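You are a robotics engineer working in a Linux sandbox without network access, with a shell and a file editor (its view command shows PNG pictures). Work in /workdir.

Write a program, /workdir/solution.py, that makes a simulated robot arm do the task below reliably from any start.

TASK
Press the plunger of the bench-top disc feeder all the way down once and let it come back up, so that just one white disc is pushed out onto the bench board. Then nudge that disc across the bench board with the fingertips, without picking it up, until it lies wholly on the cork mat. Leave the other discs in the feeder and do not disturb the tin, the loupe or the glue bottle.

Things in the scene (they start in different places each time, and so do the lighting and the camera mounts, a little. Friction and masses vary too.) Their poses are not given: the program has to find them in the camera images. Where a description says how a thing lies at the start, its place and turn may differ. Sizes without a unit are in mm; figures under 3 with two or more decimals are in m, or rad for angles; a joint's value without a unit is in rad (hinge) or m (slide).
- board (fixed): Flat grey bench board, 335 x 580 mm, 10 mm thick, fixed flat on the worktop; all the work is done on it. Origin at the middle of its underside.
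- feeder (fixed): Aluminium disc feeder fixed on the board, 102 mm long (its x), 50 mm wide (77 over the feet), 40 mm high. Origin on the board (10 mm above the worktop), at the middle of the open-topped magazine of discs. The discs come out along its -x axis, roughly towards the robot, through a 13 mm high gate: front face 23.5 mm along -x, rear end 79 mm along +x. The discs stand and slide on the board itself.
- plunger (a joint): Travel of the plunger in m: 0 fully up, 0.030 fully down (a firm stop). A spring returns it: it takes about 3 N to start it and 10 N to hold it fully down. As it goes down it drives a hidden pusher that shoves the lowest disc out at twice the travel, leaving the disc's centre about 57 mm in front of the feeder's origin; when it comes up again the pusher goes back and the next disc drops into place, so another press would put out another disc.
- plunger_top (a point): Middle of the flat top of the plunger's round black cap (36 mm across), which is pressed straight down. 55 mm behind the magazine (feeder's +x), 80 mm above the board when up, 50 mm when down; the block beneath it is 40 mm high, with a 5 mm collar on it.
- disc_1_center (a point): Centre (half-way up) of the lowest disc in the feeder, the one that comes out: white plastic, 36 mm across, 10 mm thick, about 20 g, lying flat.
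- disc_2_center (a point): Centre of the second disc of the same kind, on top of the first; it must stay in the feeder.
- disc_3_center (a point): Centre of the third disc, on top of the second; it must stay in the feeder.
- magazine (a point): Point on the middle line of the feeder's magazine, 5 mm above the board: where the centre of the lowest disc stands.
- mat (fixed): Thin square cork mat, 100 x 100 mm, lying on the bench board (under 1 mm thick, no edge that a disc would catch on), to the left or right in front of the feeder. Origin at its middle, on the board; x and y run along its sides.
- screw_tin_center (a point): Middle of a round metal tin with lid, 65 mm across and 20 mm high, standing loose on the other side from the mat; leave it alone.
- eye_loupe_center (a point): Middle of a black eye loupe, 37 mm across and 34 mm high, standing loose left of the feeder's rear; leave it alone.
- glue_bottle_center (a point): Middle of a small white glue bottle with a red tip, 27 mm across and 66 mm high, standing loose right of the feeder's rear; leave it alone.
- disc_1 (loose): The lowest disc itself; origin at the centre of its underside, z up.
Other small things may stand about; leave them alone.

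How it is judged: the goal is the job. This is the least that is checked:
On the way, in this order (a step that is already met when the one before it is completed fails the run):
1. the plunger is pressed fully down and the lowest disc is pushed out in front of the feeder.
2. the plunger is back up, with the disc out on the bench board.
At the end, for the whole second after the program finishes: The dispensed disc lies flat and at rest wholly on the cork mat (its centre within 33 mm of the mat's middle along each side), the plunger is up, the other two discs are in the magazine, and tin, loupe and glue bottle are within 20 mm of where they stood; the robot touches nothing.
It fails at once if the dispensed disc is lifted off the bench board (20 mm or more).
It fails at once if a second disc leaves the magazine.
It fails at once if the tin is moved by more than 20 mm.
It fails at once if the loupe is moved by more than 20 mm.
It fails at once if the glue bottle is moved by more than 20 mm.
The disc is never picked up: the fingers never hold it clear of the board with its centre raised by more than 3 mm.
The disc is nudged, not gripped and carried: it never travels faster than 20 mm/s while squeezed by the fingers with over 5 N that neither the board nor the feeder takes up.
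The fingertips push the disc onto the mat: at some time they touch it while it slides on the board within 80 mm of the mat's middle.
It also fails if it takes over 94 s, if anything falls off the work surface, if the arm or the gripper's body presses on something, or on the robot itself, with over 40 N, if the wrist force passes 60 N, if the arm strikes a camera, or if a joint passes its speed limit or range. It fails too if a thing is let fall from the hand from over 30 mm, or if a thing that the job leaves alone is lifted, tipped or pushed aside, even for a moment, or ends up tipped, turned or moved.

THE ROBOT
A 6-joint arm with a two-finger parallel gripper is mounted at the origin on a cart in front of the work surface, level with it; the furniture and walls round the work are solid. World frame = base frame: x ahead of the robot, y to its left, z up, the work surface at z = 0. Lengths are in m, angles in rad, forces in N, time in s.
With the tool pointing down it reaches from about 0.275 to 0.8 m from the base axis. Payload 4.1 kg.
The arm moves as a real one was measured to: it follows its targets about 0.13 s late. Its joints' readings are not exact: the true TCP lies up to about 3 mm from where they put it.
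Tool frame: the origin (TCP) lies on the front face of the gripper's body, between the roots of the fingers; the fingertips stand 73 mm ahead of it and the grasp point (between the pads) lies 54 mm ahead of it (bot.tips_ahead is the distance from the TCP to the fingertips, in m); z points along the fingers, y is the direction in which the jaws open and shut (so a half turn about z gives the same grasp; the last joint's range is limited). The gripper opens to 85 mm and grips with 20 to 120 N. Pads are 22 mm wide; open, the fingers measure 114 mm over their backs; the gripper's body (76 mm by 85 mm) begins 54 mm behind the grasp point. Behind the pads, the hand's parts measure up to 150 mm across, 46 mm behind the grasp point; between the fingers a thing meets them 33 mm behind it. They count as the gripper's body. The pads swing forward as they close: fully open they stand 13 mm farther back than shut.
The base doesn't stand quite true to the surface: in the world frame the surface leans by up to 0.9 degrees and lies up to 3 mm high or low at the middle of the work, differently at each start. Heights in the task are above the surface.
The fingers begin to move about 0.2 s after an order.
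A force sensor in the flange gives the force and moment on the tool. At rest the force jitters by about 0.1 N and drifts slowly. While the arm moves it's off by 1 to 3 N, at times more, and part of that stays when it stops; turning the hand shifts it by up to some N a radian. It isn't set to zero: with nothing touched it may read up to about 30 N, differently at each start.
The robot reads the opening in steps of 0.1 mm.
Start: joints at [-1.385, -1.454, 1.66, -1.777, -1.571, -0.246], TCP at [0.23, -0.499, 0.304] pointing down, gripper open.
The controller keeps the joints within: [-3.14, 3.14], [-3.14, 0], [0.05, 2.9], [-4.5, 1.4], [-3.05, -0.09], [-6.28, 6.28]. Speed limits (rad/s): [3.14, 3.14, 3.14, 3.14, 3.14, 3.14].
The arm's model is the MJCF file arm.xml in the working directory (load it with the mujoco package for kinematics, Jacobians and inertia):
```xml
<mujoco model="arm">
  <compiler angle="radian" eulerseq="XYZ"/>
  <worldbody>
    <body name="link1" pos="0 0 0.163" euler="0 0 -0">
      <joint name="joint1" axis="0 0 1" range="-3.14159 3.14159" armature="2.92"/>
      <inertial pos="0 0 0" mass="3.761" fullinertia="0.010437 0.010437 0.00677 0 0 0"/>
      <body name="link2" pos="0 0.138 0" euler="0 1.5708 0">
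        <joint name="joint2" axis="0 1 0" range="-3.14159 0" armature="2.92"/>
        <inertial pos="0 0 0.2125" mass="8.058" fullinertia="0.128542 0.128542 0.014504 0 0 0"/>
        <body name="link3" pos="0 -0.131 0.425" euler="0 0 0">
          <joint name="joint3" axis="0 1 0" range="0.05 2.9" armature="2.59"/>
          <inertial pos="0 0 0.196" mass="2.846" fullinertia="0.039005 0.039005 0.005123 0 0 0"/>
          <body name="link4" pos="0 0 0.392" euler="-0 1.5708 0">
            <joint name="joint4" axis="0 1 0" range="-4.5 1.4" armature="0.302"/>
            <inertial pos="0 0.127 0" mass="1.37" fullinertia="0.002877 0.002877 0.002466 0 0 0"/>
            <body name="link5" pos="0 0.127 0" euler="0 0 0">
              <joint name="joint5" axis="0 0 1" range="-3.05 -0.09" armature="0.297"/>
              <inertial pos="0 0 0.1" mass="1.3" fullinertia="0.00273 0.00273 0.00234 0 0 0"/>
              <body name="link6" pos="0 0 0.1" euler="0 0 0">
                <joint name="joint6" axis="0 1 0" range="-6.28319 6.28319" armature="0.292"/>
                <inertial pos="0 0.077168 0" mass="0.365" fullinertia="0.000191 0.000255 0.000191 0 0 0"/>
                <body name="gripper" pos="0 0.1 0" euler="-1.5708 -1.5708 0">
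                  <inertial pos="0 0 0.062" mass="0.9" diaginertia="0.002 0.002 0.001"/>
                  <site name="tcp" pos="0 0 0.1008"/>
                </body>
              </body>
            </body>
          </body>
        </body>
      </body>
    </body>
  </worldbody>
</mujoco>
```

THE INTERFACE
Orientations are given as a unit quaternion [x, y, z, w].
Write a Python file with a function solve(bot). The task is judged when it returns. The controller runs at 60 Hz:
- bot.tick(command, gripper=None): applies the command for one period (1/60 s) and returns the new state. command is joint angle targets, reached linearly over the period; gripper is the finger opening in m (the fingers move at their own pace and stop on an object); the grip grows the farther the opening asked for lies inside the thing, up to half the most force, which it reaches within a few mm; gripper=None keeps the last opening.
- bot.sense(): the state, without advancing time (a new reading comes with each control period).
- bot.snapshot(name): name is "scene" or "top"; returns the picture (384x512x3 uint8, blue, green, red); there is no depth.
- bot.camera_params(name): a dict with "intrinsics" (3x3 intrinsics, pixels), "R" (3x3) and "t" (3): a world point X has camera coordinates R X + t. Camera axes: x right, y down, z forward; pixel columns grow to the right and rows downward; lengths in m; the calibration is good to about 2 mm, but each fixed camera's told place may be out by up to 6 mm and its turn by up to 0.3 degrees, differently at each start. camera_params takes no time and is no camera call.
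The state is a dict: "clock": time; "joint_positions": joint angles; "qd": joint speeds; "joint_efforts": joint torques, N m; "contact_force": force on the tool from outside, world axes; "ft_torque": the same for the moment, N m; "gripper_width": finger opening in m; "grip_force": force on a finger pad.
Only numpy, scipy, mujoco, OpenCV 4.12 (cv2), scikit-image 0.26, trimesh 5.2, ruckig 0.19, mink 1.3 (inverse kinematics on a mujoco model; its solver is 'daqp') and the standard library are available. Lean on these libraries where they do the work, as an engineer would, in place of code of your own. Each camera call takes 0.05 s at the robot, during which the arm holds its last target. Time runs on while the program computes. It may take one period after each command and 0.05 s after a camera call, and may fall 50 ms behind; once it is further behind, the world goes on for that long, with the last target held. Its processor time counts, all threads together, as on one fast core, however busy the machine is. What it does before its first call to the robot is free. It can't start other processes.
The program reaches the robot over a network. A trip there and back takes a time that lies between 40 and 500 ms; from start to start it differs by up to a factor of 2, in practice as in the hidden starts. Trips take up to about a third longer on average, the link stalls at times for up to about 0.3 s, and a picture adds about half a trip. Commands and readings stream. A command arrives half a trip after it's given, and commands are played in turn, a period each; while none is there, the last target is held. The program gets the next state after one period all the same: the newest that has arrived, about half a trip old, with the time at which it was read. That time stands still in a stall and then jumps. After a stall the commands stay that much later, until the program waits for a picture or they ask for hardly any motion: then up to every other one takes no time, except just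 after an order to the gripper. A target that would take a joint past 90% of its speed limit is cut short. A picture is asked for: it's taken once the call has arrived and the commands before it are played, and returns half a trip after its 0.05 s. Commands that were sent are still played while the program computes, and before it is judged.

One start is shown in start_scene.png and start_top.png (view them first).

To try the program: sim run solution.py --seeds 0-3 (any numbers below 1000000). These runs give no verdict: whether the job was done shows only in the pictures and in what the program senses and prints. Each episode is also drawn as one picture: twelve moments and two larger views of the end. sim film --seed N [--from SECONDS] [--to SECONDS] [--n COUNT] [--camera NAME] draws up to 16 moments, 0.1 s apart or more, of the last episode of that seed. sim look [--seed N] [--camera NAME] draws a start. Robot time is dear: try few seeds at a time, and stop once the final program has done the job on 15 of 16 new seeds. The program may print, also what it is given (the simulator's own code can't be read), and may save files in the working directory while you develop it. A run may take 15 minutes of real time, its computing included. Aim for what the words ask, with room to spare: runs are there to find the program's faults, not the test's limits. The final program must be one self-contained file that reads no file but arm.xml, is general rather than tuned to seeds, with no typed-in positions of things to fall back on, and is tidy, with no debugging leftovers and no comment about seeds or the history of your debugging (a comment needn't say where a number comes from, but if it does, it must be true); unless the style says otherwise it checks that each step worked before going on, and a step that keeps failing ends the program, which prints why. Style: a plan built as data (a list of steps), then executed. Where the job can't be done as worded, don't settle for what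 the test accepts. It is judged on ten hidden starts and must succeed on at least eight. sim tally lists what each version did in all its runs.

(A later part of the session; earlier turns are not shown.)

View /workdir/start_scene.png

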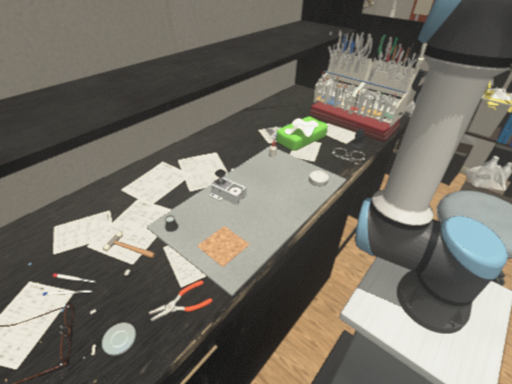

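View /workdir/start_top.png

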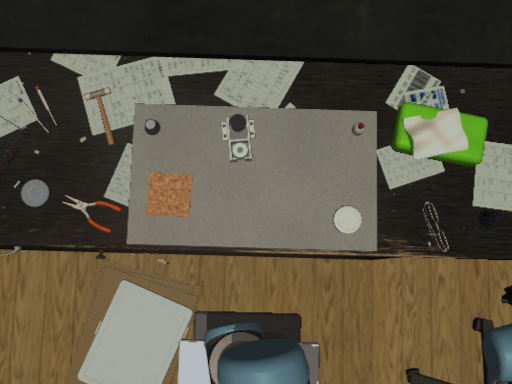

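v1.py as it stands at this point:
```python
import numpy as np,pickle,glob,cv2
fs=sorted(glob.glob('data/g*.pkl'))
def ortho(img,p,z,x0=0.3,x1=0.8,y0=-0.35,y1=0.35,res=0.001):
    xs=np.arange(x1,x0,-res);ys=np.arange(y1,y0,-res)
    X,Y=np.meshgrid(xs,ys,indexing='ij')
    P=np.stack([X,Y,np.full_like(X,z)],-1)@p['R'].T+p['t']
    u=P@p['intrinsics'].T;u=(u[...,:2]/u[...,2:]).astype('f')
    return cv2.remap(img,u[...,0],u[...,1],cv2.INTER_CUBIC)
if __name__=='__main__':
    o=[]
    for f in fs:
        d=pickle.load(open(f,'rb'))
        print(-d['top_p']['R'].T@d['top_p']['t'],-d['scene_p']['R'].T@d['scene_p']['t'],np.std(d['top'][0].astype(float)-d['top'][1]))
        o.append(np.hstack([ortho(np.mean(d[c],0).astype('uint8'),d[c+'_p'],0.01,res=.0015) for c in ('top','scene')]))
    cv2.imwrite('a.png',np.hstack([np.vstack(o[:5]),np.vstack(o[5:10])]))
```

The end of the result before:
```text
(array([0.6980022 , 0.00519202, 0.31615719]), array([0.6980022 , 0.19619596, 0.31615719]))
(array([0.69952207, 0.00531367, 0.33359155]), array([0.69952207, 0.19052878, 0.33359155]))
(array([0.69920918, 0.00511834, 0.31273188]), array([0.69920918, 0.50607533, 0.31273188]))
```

```bash
cd /workdir; cat > vis.py <<'E'
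import cv2
import numpy as np
from scipy.optimize import minimize
cv2.setNumThreads(1)
BOARD_SIZE = np.array([0.335, 0.580])
BOARD_Z = 0.010
MAT_SIDE = 0.100
DISC_R = 0.018
DISC_H = 0.010
DOT_R = 0.007
CAP_R = 0.018
CAP_UP = 0.080
CAP_BEHIND = 0.055
REACH = (np.array([0.25, -0.45]), np.array([0.80, 0.45]))

class Failure(Exception):
    pass

def unit(angle):
    return np.array([np.cos(angle), np.sin(angle)])

def rot2(angle):
    return np.column_stack([unit(angle), unit(angle + np.pi / 2)])

class Photo:
    """A picture of the top camera, which can be read at points of the world."""

    def __init__(self, image, params, shift=(0, 0)):
        self.image = image.astype(np.float32)
        self.params = params
        self.shift = np.append(shift, 0.0)

    def pixels(self, points):
        p = self.params
        h = ((points - self.shift) @ p["R"].T + p["t"]) @ p["intrinsics"].T
        return h[..., :2] / h[..., 2:]

    def at(self, xy, z):
        """Colours at a 2-D array of places xy on the plane at height z."""
        uv = self.pixels(np.dstack([xy, np.full(xy.shape[:2], z)])).astype(np.float32)
        return cv2.remap(self.image, uv[..., 0], uv[..., 1], cv2.INTER_LINEAR)

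def grid(low, high, step):
    axes = [np.arange(a, b + step / 2, step) for a, b in zip(low, high)]
    return np.stack(np.meshgrid(*axes, indexing="ij"), -1)

class Rectangle:
    def __init__(self, centre, angle, size):
        self.centre, self.angle, self.size = np.asarray(centre), angle, np.asarray(size)

    def depth(self, xy):
        """How far inside the nearest side the places xy lie."""
        local = np.abs((xy - self.centre) @ rot2(self.angle))
        return np.minimum(self.size[0] / 2 - local[..., 0], self.size[1] / 2 - local[..., 1])

def fit_rectangle(xy, votes, size, angles):
    """The rectangle of a given size that collects the most votes on the grid xy."""
    step = xy[1, 0, 0] - xy[0, 0, 0]
    half = np.ceil(np.hypot(*size) / 2 / step) * step
    offsets = grid([-half] * 2, [half] * 2, step)
    best = (-np.inf,)
    for angle in angles:
        cover = np.clip(Rectangle((0, 0), angle, size).depth(offsets) / step + 0.5, 0, 1)
        total = cv2.filter2D(votes, -1, cover.astype(np.float32), borderType=cv2.BORDER_CONSTANT)
        i = np.unravel_index(total.argmax(), total.shape)
        best = max(best, (total[i], *xy[i], angle))
    start = np.array(best[1:])
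    near = np.abs(Rectangle(start[:2], start[2], size).depth(xy)) < 0.012
    xy, votes = xy[near], votes[near]

    def loss(p):
        return -votes @ np.clip(Rectangle(p[:2], p[2], size).depth(xy) / (2 * step) + 0.5, 0, 1)

    simplex = start + np.vstack([np.zeros(3), np.diag([step, step, 0.02])])
    p = minimize(loss, start, method="Nelder-Mead",
                 options=dict(initial_simplex=simplex, xatol=2e-4, fatol=1.0)).x
    return Rectangle(p[:2], p[2], size)

def find_board(photo):
    """The board: the rectangle of its size that has the commonest plain colour within reach."""
    xy = grid(*REACH, 0.003)
    colour = np.log(photo.at(xy, BOARD_Z) + 5)
    grey = colour.mean(-1)
    rough = cv2.blur(np.abs(grey - cv2.blur(grey, (5, 5))), (9, 9))
    plain = np.median(colour[rough < np.percentile(rough, 25)], axis=0)
    change = colour - plain
    off = np.hypot(change.mean(-1) / 0.2, np.ptp(change, axis=-1) / 0.12)
    votes = np.clip(2 - 2 * off, -1, 1).astype(np.float32)
    board = fit_rectangle(xy, votes, BOARD_SIZE, np.radians([-4, -2, 0, 2, 4]))
    board.q = np.mean(votes[board.depth(xy) > 0] > 0)
    if board.q < 0.6:
        raise Failure("the board was not found")
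    return board

def find_mat(photo, board):
    """The mat: the square that covers the cork colour seen on the board (it may overhang)."""
    reach = board.size / 2 + 0.07
    xy = grid(board.centre - reach, board.centre + reach, 0.0025)
    colour = np.log(photo.at(xy, BOARD_Z) + 5)
    on_board = board.depth(xy) > 0.004
    warmth = colour[..., 2] - colour[..., 0]
    warmth -= np.median(warmth[on_board])
    cork = cv2.blur(warmth * on_board, (11, 11)).max()
    votes = (np.clip(4 * warmth / cork - 2, -1, 1) * on_board).astype(np.float32)
    mat = fit_rectangle(xy, votes, (MAT_SIDE, MAT_SIDE), np.radians(np.arange(-45, 45, 6)))
    inside = votes[on_board & (mat.depth(xy) > 0)]
    mat.q = cork, inside.size, np.mean(inside > 0)
    if cork < 0.25 or inside.size < 200 or np.mean(inside > 0) < 0.8:
        raise Failure("the cork mat was not found")
    return mat

def match_round(values, step, profile, radius):
    """Correlation of a map with a round pattern, given as a function of the radius."""
    half = int(np.ceil(radius / step))
    r = np.linalg.norm(grid([-half] * 2, [half] * 2, 1.0), axis=-1) * step
    inside = (r <= radius).astype(np.float32)
    pattern = cv2.GaussianBlur(profile(r).astype(np.float32), (0, 0), 0.0012 / step)
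    pattern = (pattern - np.average(pattern, weights=inside)) * inside
    pattern /= np.linalg.norm(pattern)
    total, squares = (cv2.filter2D(v, -1, inside) for v in (values, values ** 2))
    spread = np.maximum(squares - total ** 2 / inside.sum(), 0) + inside.sum() * 0.03 ** 2
    return cv2.filter2D(values, -1, pattern) / np.sqrt(spread)

def disc_scores(photo, xy, z):
    """How much each place looks like a white disc with its grey dot, top face at height z."""
    blue = np.log(photo.at(xy, z)[..., 0] + 5)
    blue = blue - blue.mean()
    return match_round(blue, xy[1, 0, 0] - xy[0, 0, 0], lambda r: (r > DOT_R) & (r < DISC_R), DISC_R + 0.003)

def cap_scores(photo, xy):
    grey = photo.at(xy, BOARD_Z + CAP_UP).mean(-1)
    grey = np.minimum(grey / np.median(grey), 0.6)
    return match_round(grey, xy[1, 0, 0] - xy[0, 0, 0], lambda r: r > CAP_R, CAP_R + 0.004)

def peak(scorer, centre, reach, step=0.0007):
    """The best place within reach of centre, and its score."""
    xy = grid(centre - reach - 0.025, centre + reach + 0.025, step)
    scores = np.where(np.linalg.norm(xy - centre, axis=-1) <= reach, scorer(xy), -1)
    i = np.unravel_index(scores.argmax(), scores.shape)
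    return xy[i], float(scores[i])

def find_feeder(photo, board):
    """Middles of the magazine and of the cap: a disc with a black round 55 mm behind it."""
    step = 0.002
    xy = grid(board.centre - board.size / 2 - 0.02, board.centre + board.size / 2 + 0.02, step)
    stack_z = BOARD_Z + 3 * DISC_H
    discs, caps = disc_scores(photo, xy, stack_z), cap_scores(photo, xy)
    best = (-np.inf,)
    for angle in np.radians(np.arange(-60, 61, 2)):
        shift = np.round(CAP_BEHIND * unit(angle) / step).astype(int)
        both = discs + np.roll(caps, -shift, (0, 1))
        i = np.unravel_index(both.argmax(), both.shape)
        best = max(best, (both[i], *xy[i], angle))
    magazine, disc_score = peak(lambda g: disc_scores(photo, g, stack_z), np.array(best[1:3]), 0.005)
    cap, cap_score = peak(lambda g: cap_scores(photo, g), magazine + CAP_BEHIND * unit(best[3]), 0.005)
    print(round(disc_score,2), round(cap_score,2), np.linalg.norm(cap-magazine).round(4))
    if min(disc_score, cap_score) < 0.45:
        raise Failure("the feeder was not found")
    return magazine, cap
E
cat > v4.py <<'E'
from v1 import *
from vis import *
import time
o=[]
for f in fs:
    d=pickle.load(open(f,'rb'));t=time.process_time()
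    ph=Photo(d['top'][0],d['top_p']);b=find_board(ph);m=find_mat(ph,b);mg,cap=find_feeder(ph,b)
    print(b.centre.round(4),round(b.angle,3),b.q,m.centre.round(3),m.q,mg.round(3),cap.round(3),time.process_time()-t)
    im=cv2.resize(d['top'][0],None,fx=2,fy=2,interpolation=cv2.INTER_CUBIC)
    def poly(P,z):
        u=ph.pixels(np.c_[P,np.full(len(P),z)])*2+.5;cv2.polylines(im,[(u*16).astype(np.int32)],True,(0,255,0),1,cv2.LINE_AA,4)
    for r in(b,m):poly(r.centre+(np.array([[1,1],[1,-1],[-1,-1],[-1,1]])*r.size/2)@rot2(r.angle).T,.01)
    c=unit(np.linspace(0,6.28,30)).T*.018;poly(mg+c,.04);poly(cap+c,.09)
    o.append(im[170:590,200:840])
o+=[o[0]*0]*2
cv2.imwrite('a.png',np.vstack([np.hstack(o[i:i+3]) for i in(0,3,6,9)]))
E
python v4.py
```

View /workdir/a.png

```text
0.89 0.92 0.0525
[0.5255 0.0079] -0.0 0.8735952447292653 [ 0.45  -0.205] (np.float32(0.69232184), 1599, np.float64(0.9968730456535334)) [0.553 0.051] [0.604 0.066] 0.36198480200000005
0.92 0.9 0.0528
[ 5.343e-01 -1.000e-04] -0.006 0.9130858016965652 [0.453 0.287] (np.float32(0.672958), 776, np.float64(0.9987113402061856)) [0.557 0.065] [0.607 0.048] 0.29139566000000006
0.86 0.83 0.0516
[ 0.5295 -0.004 ] -0.0 0.9114326528731395 [0.384 0.252] (np.float32(0.70464355), 897, np.float64(0.9966555183946488)) [0.484 0.021] [0.536 0.024] 0.2911257599999999
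0.89 0.91 0.0537
[0.5355 0.002 ] -0.0 0.8740733833745163 [ 0.444 -0.166] (np.float32(0.6976515), 1594, np.float64(0.9968632371392723)) [ 0.549 -0.001] [ 0.601 -0.016] 0.30049446199999963
0.87 0.88 0.0511
[0.5285 0.0013] -0.004 0.8646835677276091 [0.438 0.191] (np.float32(0.61048275), 1599, np.float64(0.9843652282676673)) [0.562 0.037] [0.613 0.03 ] 0.27150614100000015
0.88 0.91 0.0522
[0.5247 0.0027] -0.006 0.8812937955357557 [ 0.438 -0.119] (np.float32(0.7230094), 1600, np.float64(0.986875)) [0.56  0.045] [0.61 0.03] 0.27691303199999995
0.85 0.73 0.051
[ 0.5325 -0.002 ] -0.0 0.895940617026212 [0.473 0.243] (np.float32(0.6683327), 1454, np.float64(0.9958734525447043)) [0.6   0.051] [0.651 0.047] 0.28623095699999945
0.91 0.86 0.0523
[0.5325 0.002 ] -0.0 0.9016833148353681 [0.387 0.21 ] (np.float32(0.6831516), 1125, np.float64(0.9955555555555555)) [0.487 0.049] [0.538 0.04 ] 0.28010518399999995
0.85 0.88 0.0518
[ 0.5294 -0.002 ] -0.0 0.8778036295951606 [ 0.442 -0.161] (np.float32(0.6568291), 1599, np.float64(0.9912445278298937)) [0.533 0.109] [0.584 0.117] 0.28018741500000033
0.82 0.7 0.0512
[0.5375 0.002 ] -0.0 0.8664323374340949 [ 0.464 -0.148] (np.float32(0.6357549), 1597, np.float64(0.9962429555416406)) [ 0.595 -0.001] [0.645 0.009] 0.2535584920000007
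```

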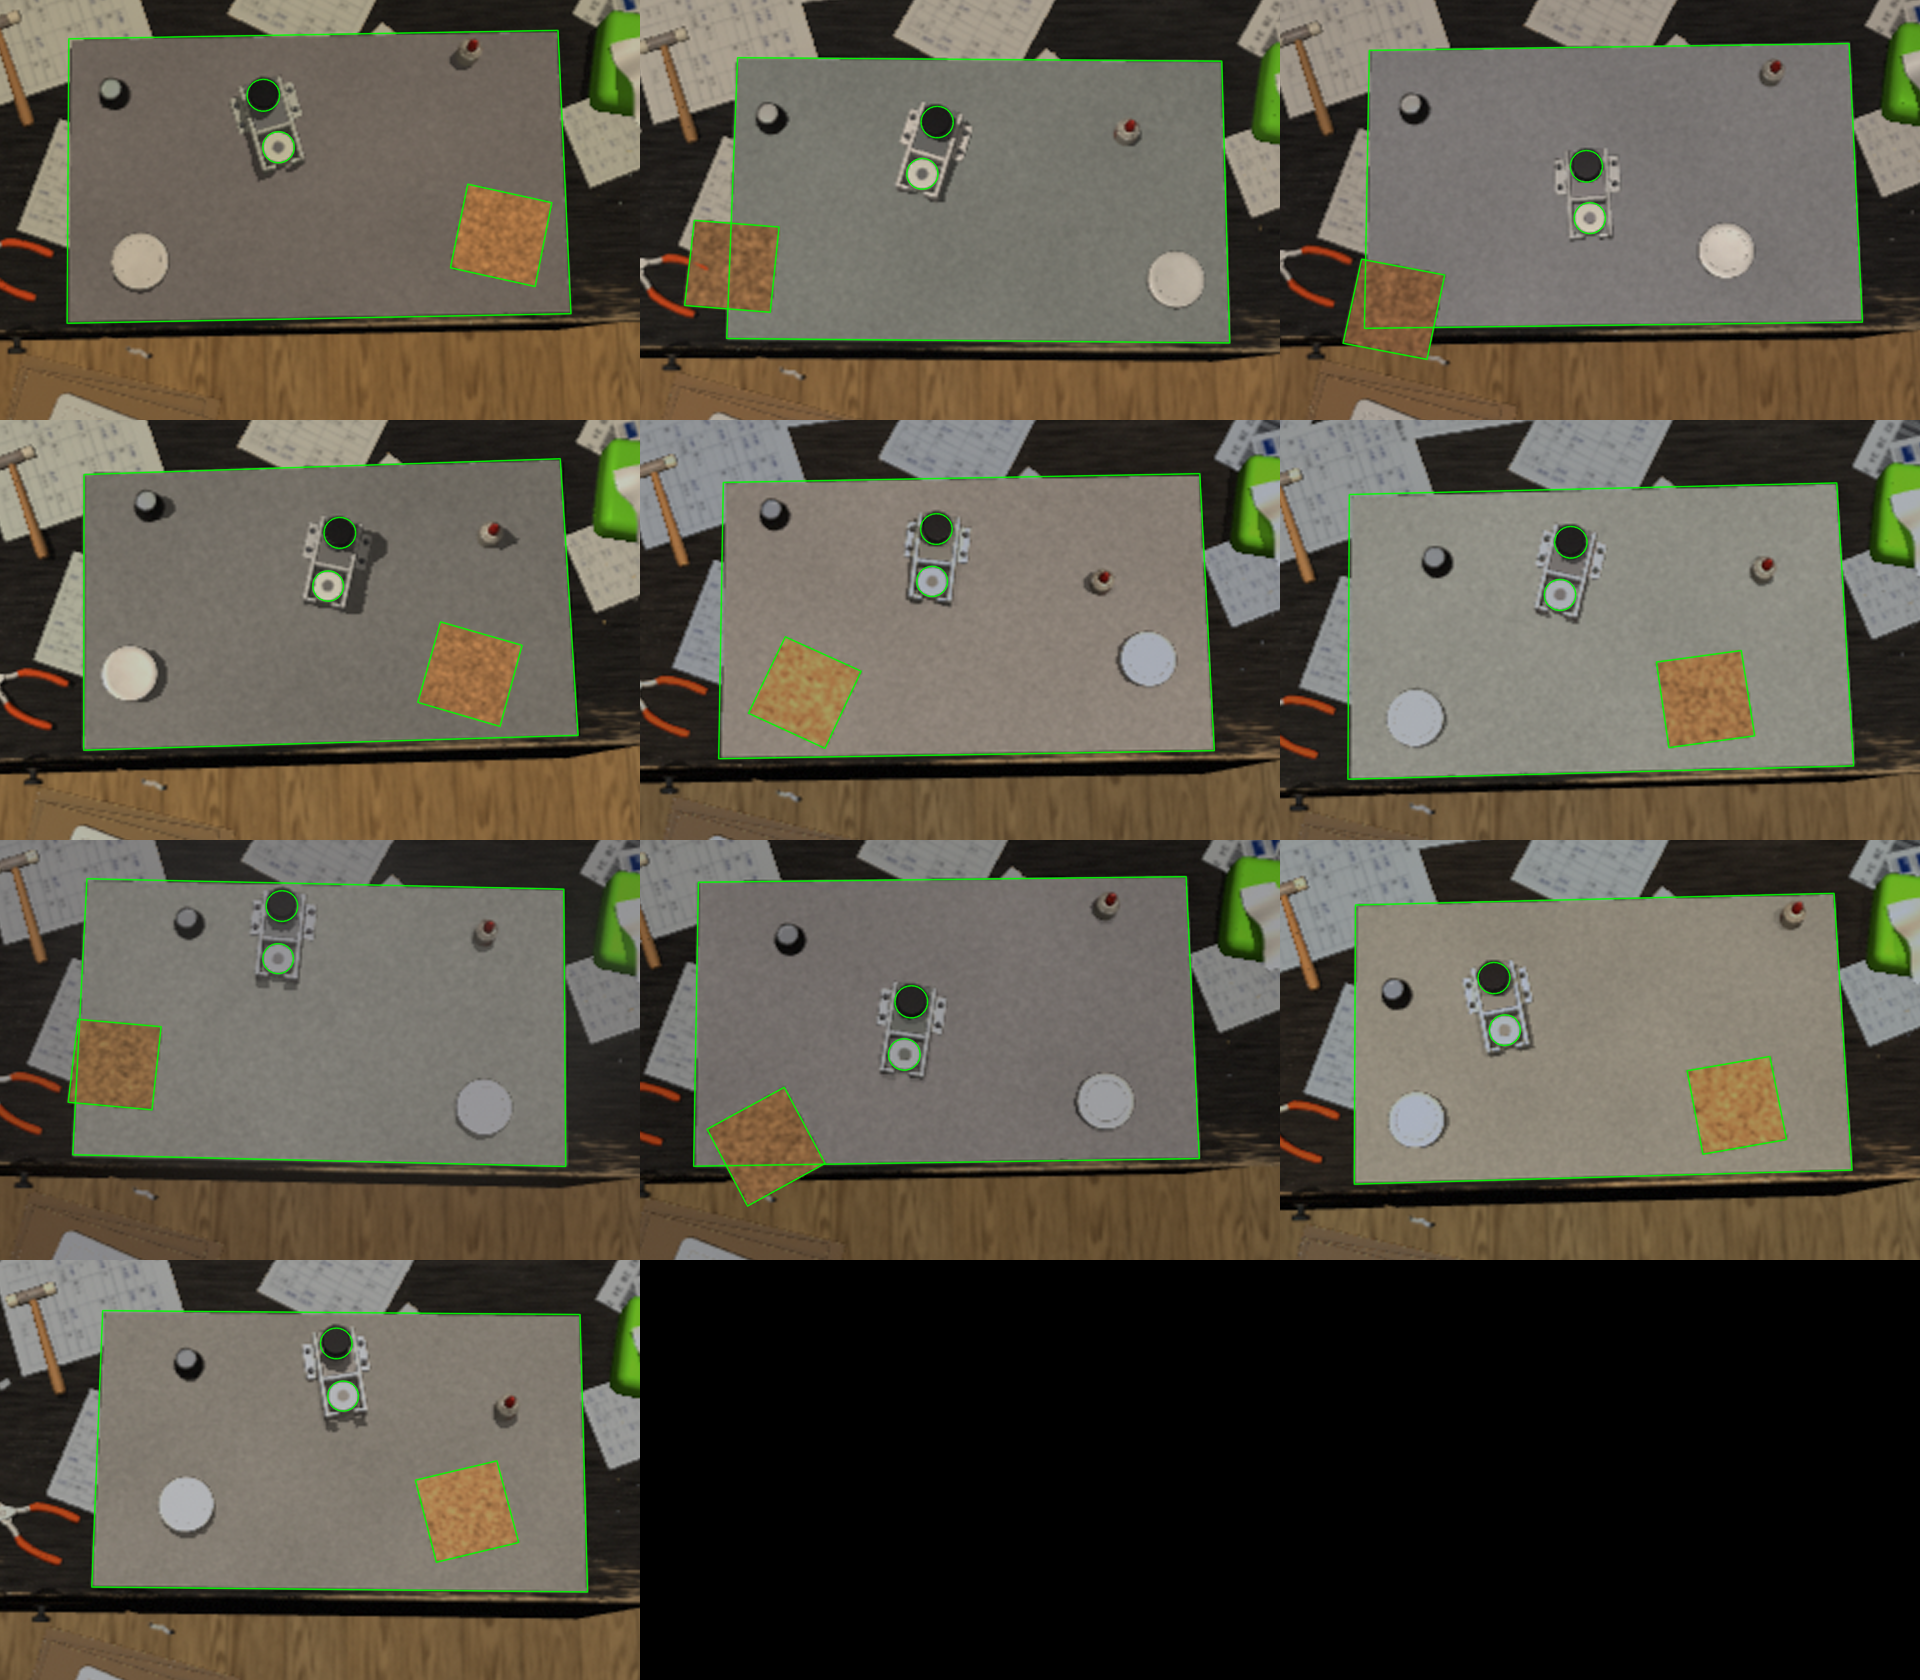

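```bash
cd /workdir; cat > arm.py <<'E'
import mink
import mujoco
from ruckig import InputParameter, Ruckig, Synchronization, Trajectory
from scipy.spatial.transform import Rotation
DT = 1 / 60

def hand_rotation(heading, lean):
    """Fingers down, tool x along the heading; lean tips the hand's body towards the heading."""
    return Rotation.from_euler("ZYX", [heading, lean, np.pi]).as_matrix()

class Arm:
    """Moves the point between the fingertips. A pose is (x, y, z, heading, lean)."""

    def __init__(self, bot):
        self.bot = bot
        self.model = mujoco.MjModel.from_xml_path("arm.xml")
        self.target = mink.Configuration(self.model)
        self.measured = mink.Configuration(self.model)
        self.task = mink.FrameTask("tcp", "site", position_cost=1.0, orientation_cost=0.5)
        self.state = bot.sense()
        self.target.update(np.array(self.state["joint_positions"]))
        tips, rotation = self.hand()
        self.pose = np.array([*tips, np.arctan2(rotation[1, 0], rotation[0, 0]), 0.0])
        self.log=[]

    def hand(self):
        self.measured.update(np.array(self.state["joint_positions"]))
        frame = self.measured.get_transform_frame_to_world("tcp", "site").as_matrix()
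        return frame[:3, 3] + self.bot.tips_ahead * frame[:3, 2], frame[:3, :3]

    def command(self, pose, gripper=None):
        self.pose = np.array(pose, float)
        rotation = hand_rotation(*self.pose[3:])
        tcp = self.pose[:3] - self.bot.tips_ahead * rotation[:, 2]
        self.task.set_target(mink.SE3.from_rotation_and_translation(mink.SO3.from_matrix(rotation), tcp))
        for _ in range(2):
            speed = mink.solve_ik(self.target, [self.task], DT, "daqp", damping=1e-8)
            self.target.integrate_inplace(speed, DT)
        self.state = self.bot.tick(self.target.q.copy(), gripper)
        self.log.append([self.state['clock'],*self.pose[:3],*self.hand()[0],*self.state['contact_force'],self.state['gripper_width'],*self.state['qd']])

    def path(self, goal, speed):
        ask = InputParameter(5)
        ask.current_position, ask.target_position = list(self.pose), list(goal)
        span = np.abs(np.subtract(goal[:3], self.pose[:3]))
        linear = speed * max(span.max(), 1e-9) / max(np.linalg.norm(span), 1e-9)
        ask.max_velocity = [linear] * 3 + [1.6, 1.0]
        ask.max_acceleration = [1.0] * 3 + [4.0, 3.0]
        ask.max_jerk = [8.0] * 3 + [30.0, 20.0]
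        ask.synchronization = Synchronization.Phase
        trajectory = Trajectory(5)
        Ruckig(5).calculate(ask, trajectory)
        return [trajectory.at_time(min(t, trajectory.duration))[0] for t in np.arange(DT, trajectory.duration + DT, DT)]

    def move(self, goal, speed=0.4):
        for p in self.path(goal, speed): self.command(p)

    def hold(self, seconds, gripper=None):
        for _ in range(round(seconds / DT)): self.command(self.pose, gripper)
E
cat > exp_body.py <<'E'
import pickle,time
def solve(bot):
    a=Arm(bot); print(a.pose)
    P=bot.camera_params('top'); D=dict(P=P,PS=bot.camera_params('scene'))
    def snap(n):
        D[n]=(bot.snapshot('top'),bot.snapshot('scene')); a.hold(DT); D[n+'_h']=a.hand(),a.state['gripper_width']
    snap('first'); ph=Photo(D['first'][0],P)
    b=find_board(ph);m=find_mat(ph,b);mg,cap=find_feeder(ph,b)
    ax=(cap-mg)/np.linalg.norm(cap-mg); cap=mg+.055*ax
    h0=a.pose[3]
    near=lambda h:h+np.round((a.pose[3]-h)/np.pi)*np.pi
    a.hold(DT,0.03)
    s=mg-.09*ax
    h=near(-np.pi/2); sg=np.sign(-np.sin(h))
    a.move([*s,.12,h,sg*.8]);a.hold(.5);snap('c30')
    a.hold(1.2,0.0);snap('c0')
    h=near(np.pi); sg=np.sign(-np.cos(h)); L=.35*sg
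    p=cap+np.array([.011*np.cos(.35),0])
    a.move([*p,.12,h,L]);a.move([*p,.105,h,L],.1);a.hold(1)
    F=lambda:a.state['contact_force'][2]
    f0=F();D['t0']=a.state['clock']
    a.move([*p,.072,h,L],.015)
    while F()-f0<16 and a.pose[2]>.05:
        a.command(a.pose-[0,0,.002*DT,0,0])
    a.hold(1);snap('down')
    a.move([*p,.11,h,L],.04);a.move([*p,.13,h,L]);D['t1']=a.state['clock']
    a.move([.25,-.25,.15,h,0]);a.hold(.3);snap('out')
    s=mg-.057*ax+np.array([0,-.06*np.sign(m.centre[1]-mg[1])])
    a.move([*s,.12,h,0]);a.move([*s,.02,h,0],.15);a.hold(1);f0=F();D['t2']=a.state['clock']
    while F()-f0<8 and a.pose[2]>0:
        a.command(a.pose-[0,0,.002*DT,0,0])
    a.hold(1);snap('board');a.move([*s,.12,h,0],.1);a.hold(1)
    D['log']=np.array(a.log)
    pickle.dump(D,open('data/e%d.pkl'%time.time_ns(),'wb'))
E
cat vis.py arm.py exp_body.py > exp.py; sim run exp.py --seeds 6
```

```text
seed 6: ran (39.78 s, 0.1 s of it while the program computed)
  peaks (forces smoothed over 0.04 s; joint_speed as a share of its limit): {'wrist_N': 33.01, 'joint_speed': 0.75}
  printed:
    [ 0.23016896 -0.49950017  0.23130713 -1.13902433  0.        ]
    0.85 0.73 0.051
seed 6 drawn, picture: /workdir/pics/film_11_6.png
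1 run
```

```bash
cd /workdir; python -c "import matplotlib" ; cat > v5.py <<'E'
import numpy as np,pickle,glob,cv2
D=pickle.load(open(sorted(glob.glob('data/e*.pkl'))[-1],'rb'));L=D['log']
np.set_printoptions(suppress=True,linewidth=150,precision=2)
s=np.array([1]+[1000]*6+[1]*3+[1000])
print(L[(L[:,0]>D['t0']-1.5)&(L[:,0]<D['t1'])][::12,:11]*s)
print(L[(L[:,0]>D['t2']-1.5)][::12,:11]*s)
o=[cv2.resize((255*(D[n][0][90:290,150:350]/255)**.6).astype('uint8'),None,fx=3,fy=3,interpolation=cv2.INTER_CUBIC) for n in('c30','c0','out')]
o2=[cv2.resize(D[n][1][110:260,160:310],None,fx=4,fy=4,interpolation=cv2.INTER_CUBIC) for n in('c0','down','board')]
cv2.imwrite('a.png',np.vstack([np.hstack(o),np.hstack(o2)]))
E
python v5.py
```

View /workdir/a.png

View /workdir/pics/film_11_6.png

```text
[[  8.18 664.66  46.62 120.   626.47  49.48 119.15  -4.09  10.15   3.47   0.  ]
 [  8.38 664.93  46.6  117.9  652.28  47.7  119.77  -5.43   8.4    3.27   0.  ]
 [  8.59 664.93  46.6  105.56 663.67  46.88 120.04  -4.66   8.53   3.22   0.  ]
 [  8.78 664.93  46.6  105.   664.97  46.63 118.01  -4.59   8.71   4.03   0.  ]
 [  8.98 664.93  46.6  105.   664.86  46.62 107.26  -4.48   9.02   3.01   0.  ]
 [  9.18 664.93  46.6  105.   664.91  46.61 105.07  -4.27   8.26   3.04   0.  ]
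 [  9.39 664.93  46.6  105.   664.93  46.62 105.    -4.39   8.26   2.92   0.  ]
 [  9.59 664.93  46.6  105.   664.93  46.61 104.99  -4.51   8.47   3.18   0.  ]
 [  9.79 664.93  46.6  103.9  664.93  46.59 105.    -4.5    7.96   3.07   0.  ]
 [  9.98 664.93  46.6  100.9  664.93  46.6  105.    -4.41   8.14   2.8    0.  ]
 [ 10.19 664.93  46.6   97.9  664.96  46.59 104.03  -4.59   8.27   3.53   0.  ]
 [ 10.39 664.93  46.6   94.9  664.93  46.59 101.16  -5.15   8.19   2.61   0.  ]
 [ 10.59 664.93  46.6   91.9  664.92  46.6   98.15  -4.81   8.05   3.4    0.  ]
 [ 10.78 664.93  46.6   88.9  664.93  46.6   95.28  -4.75   8.33   3.29   0.  ]
 [ 10.98 664.93  46.6   85.9  664.94  46.6   92.29  -5.31   8.6    3.14   0.  ]
 [ 11.19 664.93  46.6   82.9  664.99  46.61  89.41  -7.43   8.27   6.99  -0.  ]
 [ 11.38 664.93  46.6   79.9  665.    46.6   86.59  -8.45   8.78   8.02  -0.  ]
 [ 11.58 664.93  46.6   76.9  664.97  46.62  83.61  -8.77   8.22   8.62  -0.  ]
 [ 11.79 664.93  46.6   73.9  664.97  46.64  80.52 -10.07   8.55   9.61  -0.  ]
 [ 11.99 664.93  46.6   71.97 664.95  46.63  77.52 -11.24   8.28   9.9   -0.  ]
 [ 12.19 664.93  46.6   71.57 664.93  46.63  74.54 -11.78   8.82  10.39  -0.  ]
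 [ 12.39 664.93  46.6   71.17 664.91  46.64  72.5  -12.26   8.59  11.02  -0.  ]
 [ 12.58 664.93  46.6   70.77 664.91  46.65  72.01 -12.34   8.37  11.16  -0.  ]
 [ 12.78 664.93  46.6   70.37 664.91  46.66  71.61 -12.46   8.46  11.08  -0.  ]
 [ 12.98 664.93  46.6   69.97 664.91  46.64  71.22 -12.45   8.6   10.91  -0.  ]
 [ 13.19 664.93  46.6   69.57 664.92  46.66  70.81 -12.69   8.91  10.91  -0.  ]
 [ 13.38 664.93  46.6   69.17 664.91  46.65  70.42 -12.53   8.66  11.02  -0.  ]
 [ 13.59 664.93  46.6   68.77 664.91  46.66  70.   -12.75   8.8   11.29  -0.  ]
 [ 13.79 664.93  46.6   68.37 664.92  46.63  69.63 -12.61   8.25  11.32  -0.  ]
 [ 13.98 664.93  46.6   67.97 664.91  46.65  69.23 -12.86   8.69  11.33  -0.  ]
 [ 14.18 664.93  46.6   67.57 664.91  46.65  68.84 -12.96   8.74  11.46  -0.  ]
 [ 14.38 664.93  46.6   67.17 664.9   46.65  68.44 -13.17   8.82  11.5   -0.  ]
 [ 14.58 664.93  46.6   66.77 664.9   46.66  68.04 -12.93   8.83  11.64  -0.  ]
 [ 14.78 664.93  46.6   66.37 664.9   46.66  67.64 -13.67   9.03  11.77  -0.  ]
 [ 14.98 664.93  46.6   65.97 664.9   46.67  67.24 -13.48   8.63  11.96  -0.  ]
 [ 15.18 664.93  46.6   65.57 664.9   46.65  66.84 -13.55   8.86  11.95  -0.  ]
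 [ 15.38 664.93  46.6   65.17 664.91  46.66  66.47 -13.63   9.33  12.19  -0.  ]
 [ 15.58 664.93  46.6   64.77 664.9   46.66  66.06 -13.87   9.25  12.34  -0.  ]
 [ 15.79 664.93  46.6   64.37 664.88  46.67  65.63 -13.39   9.2   12.71  -0.  ]
 [ 15.98 664.93  46.6   63.97 664.89  46.66  65.27 -13.65   9.09  12.03  -0.  ]
 [ 16.18 664.93  46.6   63.57 664.89  46.67  64.87 -13.88   9.01  12.55  -0.  ]
 [ 16.38 664.93  46.6   63.17 664.9   46.66  64.47 -14.18   9.    12.82  -0.  ]
 [ 16.59 664.93  46.6   62.77 664.89  46.67  64.04 -14.19   9.09  12.42  -0.  ]
 [ 16.78 664.93  46.6   62.37 664.88  46.66  63.65 -14.14   8.77  12.56  -0.  ]
 [ 16.98 664.93  46.6   61.97 664.87  46.67  63.25 -14.24   8.82  12.59  -0.  ]
 [ 17.05 664.93  46.6   61.57 664.88  46.67  63.13 -14.57   8.93  12.98  -0.  ]
 [ 17.39 664.93  46.6   61.17 664.86  46.67  62.55 -14.72   9.35  12.76  -0.  ]
 [ 17.59 664.93  46.6   60.77 664.88  46.67  62.14 -14.85   9.24  13.09  -0.  ]
 [ 17.79 664.93  46.6   60.37 664.87  46.67  61.67 -15.07   9.04  12.94  -0.  ]
 [ 17.99 664.93  46.6   59.97 664.88  46.67  61.27 -16.04   9.26  13.85  -0.  ]
 [ 18.18 664.93  46.6   59.57 664.93  46.66  61.13 -18.82   9.3   17.85  -0.  ]
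 [ 18.39 664.93  46.6   59.47 664.99  46.67  60.99 -22.72   9.23  22.46  -0.  ]
 [ 18.58 664.93  46.6   59.47 665.03  46.67  60.85 -26.53   9.41  26.77  -0.  ]
 [ 18.79 664.93  46.6   59.47 665.05  46.67  60.84 -26.97   9.21  27.2   -0.  ]
 [ 18.98 664.93  46.6   59.47 665.04  46.67  60.82 -27.16   9.28  27.29  -0.  ]
 [ 19.19 664.93  46.6   59.47 665.05  46.68  60.84 -26.95   9.26  27.46  -0.  ]
 [ 20.37 664.93  46.6   61.97 665.04  46.67  60.82 -27.03   9.48  27.38  -0.  ]
 [ 20.57 664.93  46.6   69.97 665.06  46.67  60.84 -26.9    9.53  27.14  -0.  ]
 [ 20.77 664.93  46.6   77.97 664.89  46.68  62.47 -12.95   8.82  11.92  -0.  ]
 [ 20.97 664.93  46.6   85.97 664.94  46.64  69.38 -12.12   9.8   10.    -0.  ]
 [ 21.17 664.93  46.6   93.97 664.98  46.63  77.31  -9.14   8.59   7.42  -0.  ]
 [ 21.38 664.93  46.6  101.97 665.01  46.62  85.57  -6.21   9.     6.28  -0.  ]
 [ 21.57 664.93  46.6  109.51 664.98  46.6   93.09  -4.74   8.2    2.47   0.  ]
 [ 21.77 664.93  46.6  112.12 664.94  46.59 100.95  -4.91   8.89   3.21   0.  ]
 [ 21.98 664.93  46.6  128.01 664.99  46.6  108.56  -4.61   9.18   2.46   0.  ]]
[[ 26.98 543.02  -3.65  73.12 542.63  -3.97 119.51  -5.12   8.26   2.09   0.  ]
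 [ 27.18 543.02  -3.65  43.12 543.24  -3.7  105.55  -3.72   8.54   3.     0.  ]
 [ 27.38 543.02  -3.65  21.03 543.17  -3.68  76.86  -5.56   7.83   1.43   0.  ]
 [ 27.57 543.02  -3.65  20.   543.17  -3.7   46.94  -4.41   9.01   1.75   0.  ]
 [ 27.77 543.02  -3.65  20.   542.82  -3.61  23.85  -4.77   8.03   1.59   0.  ]
 [ 27.98 543.02  -3.65  20.   542.98  -3.64  20.13  -5.11   8.08   2.57   0.  ]
 [ 28.18 543.02  -3.65  20.   543.02  -3.64  20.01  -5.13   8.4    2.46   0.  ]
 [ 28.38 543.02  -3.65  20.   543.03  -3.64  20.01  -4.92   8.66   2.12   0.  ]
 [ 28.57 543.02  -3.65  19.8  543.02  -3.65  20.    -4.85   8.74   2.16   0.  ]
 [ 28.77 543.02  -3.65  19.4  543.02  -3.65  20.    -4.84   8.33   2.07   0.  ]
 [ 28.98 543.02  -3.65  19.   543.02  -3.66  19.84  -5.02   8.62   1.98   0.  ]
 [ 29.18 543.02  -3.65  18.6  543.03  -3.65  19.46  -4.83   8.24   2.11   0.  ]
 [ 29.38 543.02  -3.65  18.2  543.04  -3.66  19.06  -5.16   8.52   1.95   0.  ]
 [ 29.57 543.02  -3.65  17.8  543.03  -3.66  18.66  -4.59   8.93   2.08   0.  ]
 [ 29.78 543.02  -3.65  17.4  543.01  -3.65  18.23  -4.49   8.34   2.09   0.  ]
 [ 29.98 543.02  -3.65  17.   543.02  -3.66  17.84  -4.68   8.54   2.34   0.  ]
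 [ 30.18 543.02  -3.65  16.6  543.03  -3.65  17.44  -5.16   8.89   1.95   0.  ]
 [ 30.38 543.02  -3.65  16.2  543.02  -3.64  17.05  -5.13   8.09   1.92   0.  ]
 [ 30.57 543.02  -3.65  15.8  543.02  -3.64  16.65  -5.21   8.82   2.05   0.  ]
 [ 30.77 543.02  -3.65  15.4  543.03  -3.64  16.26  -4.99   8.39   2.41   0.  ]
 [ 30.98 543.02  -3.65  15.   543.03  -3.65  15.86  -4.81   8.6    2.31   0.  ]
 [ 31.18 543.02  -3.65  14.6  543.03  -3.64  15.46  -4.85   8.37   2.27   0.  ]
 [ 31.38 543.02  -3.65  14.2  543.02  -3.65  15.05  -5.09   8.93   2.94   0.  ]
 [ 31.57 543.02  -3.65  13.8  543.02  -3.65  14.64  -5.07   8.48   2.2    0.  ]
 [ 31.77 543.02  -3.65  13.4  543.02  -3.65  14.25  -5.13   8.57   2.02   0.  ]
 [ 31.98 543.02  -3.65  13.   543.03  -3.65  13.86  -5.4    8.8    2.09   0.  ]
 [ 32.18 543.02  -3.65  12.6  543.03  -3.65  13.44  -5.26   8.78   2.18   0.  ]
 [ 32.38 543.02  -3.65  12.2  543.03  -3.65  13.04  -5.25   8.63   2.35   0.  ]
 [ 32.58 543.02  -3.65  11.8  543.02  -3.66  12.64  -5.14   8.72   1.99   0.  ]
 [ 32.78 543.02  -3.65  11.4  543.02  -3.64  12.23  -5.19   8.88   2.1    0.  ]
 [ 32.98 543.02  -3.65  11.   543.03  -3.65  11.85  -5.04   8.71   2.59   0.  ]
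 [ 33.18 543.02  -3.65  10.6  543.02  -3.66  11.44  -4.87   8.97   1.93   0.  ]
 [ 33.38 543.02  -3.65  10.2  543.03  -3.64  11.05  -5.21   8.55   2.08   0.  ]
 [ 33.58 543.02  -3.65   9.8  543.02  -3.65  10.64  -4.98   8.61   2.63   0.  ]
 [ 33.77 543.02  -3.65   9.4  543.05  -3.66  10.39  -7.46   9.2    7.44   0.  ]
 [ 33.98 543.02  -3.65   9.27 543.09  -3.67  10.29 -11.7    9.65  15.77   0.  ]
 [ 34.18 543.02  -3.65   9.27 543.12  -3.68  10.19 -16.71  10.42  24.65   0.  ]
 [ 34.38 543.02  -3.65   9.27 543.12  -3.68  10.17 -17.61  10.82  25.82   0.  ]
 [ 34.58 543.02  -3.65   9.27 543.13  -3.67  10.18 -17.55  10.62  26.17   0.  ]
 [ 34.77 543.02  -3.65   9.27 543.13  -3.69  10.18 -18.04  10.49  25.63   0.  ]
 [ 35.97 543.02  -3.65  11.38 543.12  -3.68  10.17 -17.9   10.44  25.91   0.  ]
 [ 36.17 543.02  -3.65  29.75 543.13  -3.66  10.18 -17.92  10.65  26.11   0.  ]
 [ 36.37 543.02  -3.65  49.75 542.92  -3.62  11.65  -4.63   8.2    0.83   0.  ]
 [ 36.57 543.02  -3.65  69.75 543.01  -3.65  27.36  -4.88   8.51   0.84   0.  ]
 [ 36.77 543.02  -3.65  89.75 543.09  -3.68  48.02  -5.07   8.26   1.32   0.  ]
 [ 36.98 543.02  -3.65 109.75 543.09  -3.66  68.02  -5.59   8.43   1.48   0.  ]
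 [ 37.17 543.02  -3.65 120.   543.08  -3.66  88.02  -5.03   8.88   1.47   0.  ]
 [ 37.37 543.02  -3.65 120.   543.1   -3.66 107.12  -4.27   8.19   0.73   0.  ]
 [ 37.58 543.02  -3.65 120.   543.16  -3.68 119.11  -4.76   8.94   1.37   0.  ]
 [ 37.77 543.02  -3.65 120.   543.06  -3.65 119.98  -4.96   8.64   1.24   0.  ]
 [ 37.97 543.02  -3.65 120.   543.02  -3.64 120.01  -4.94   8.58   1.45   0.  ]
 [ 38.17 543.02  -3.65 120.   543.02  -3.65 120.    -5.38   8.48   1.29   0.  ]]
Traceback (most recent call last):
  File "<string>", line 1, in <module>
    import matplotlib
ModuleNotFoundError: No module named 'matplotlib'
```

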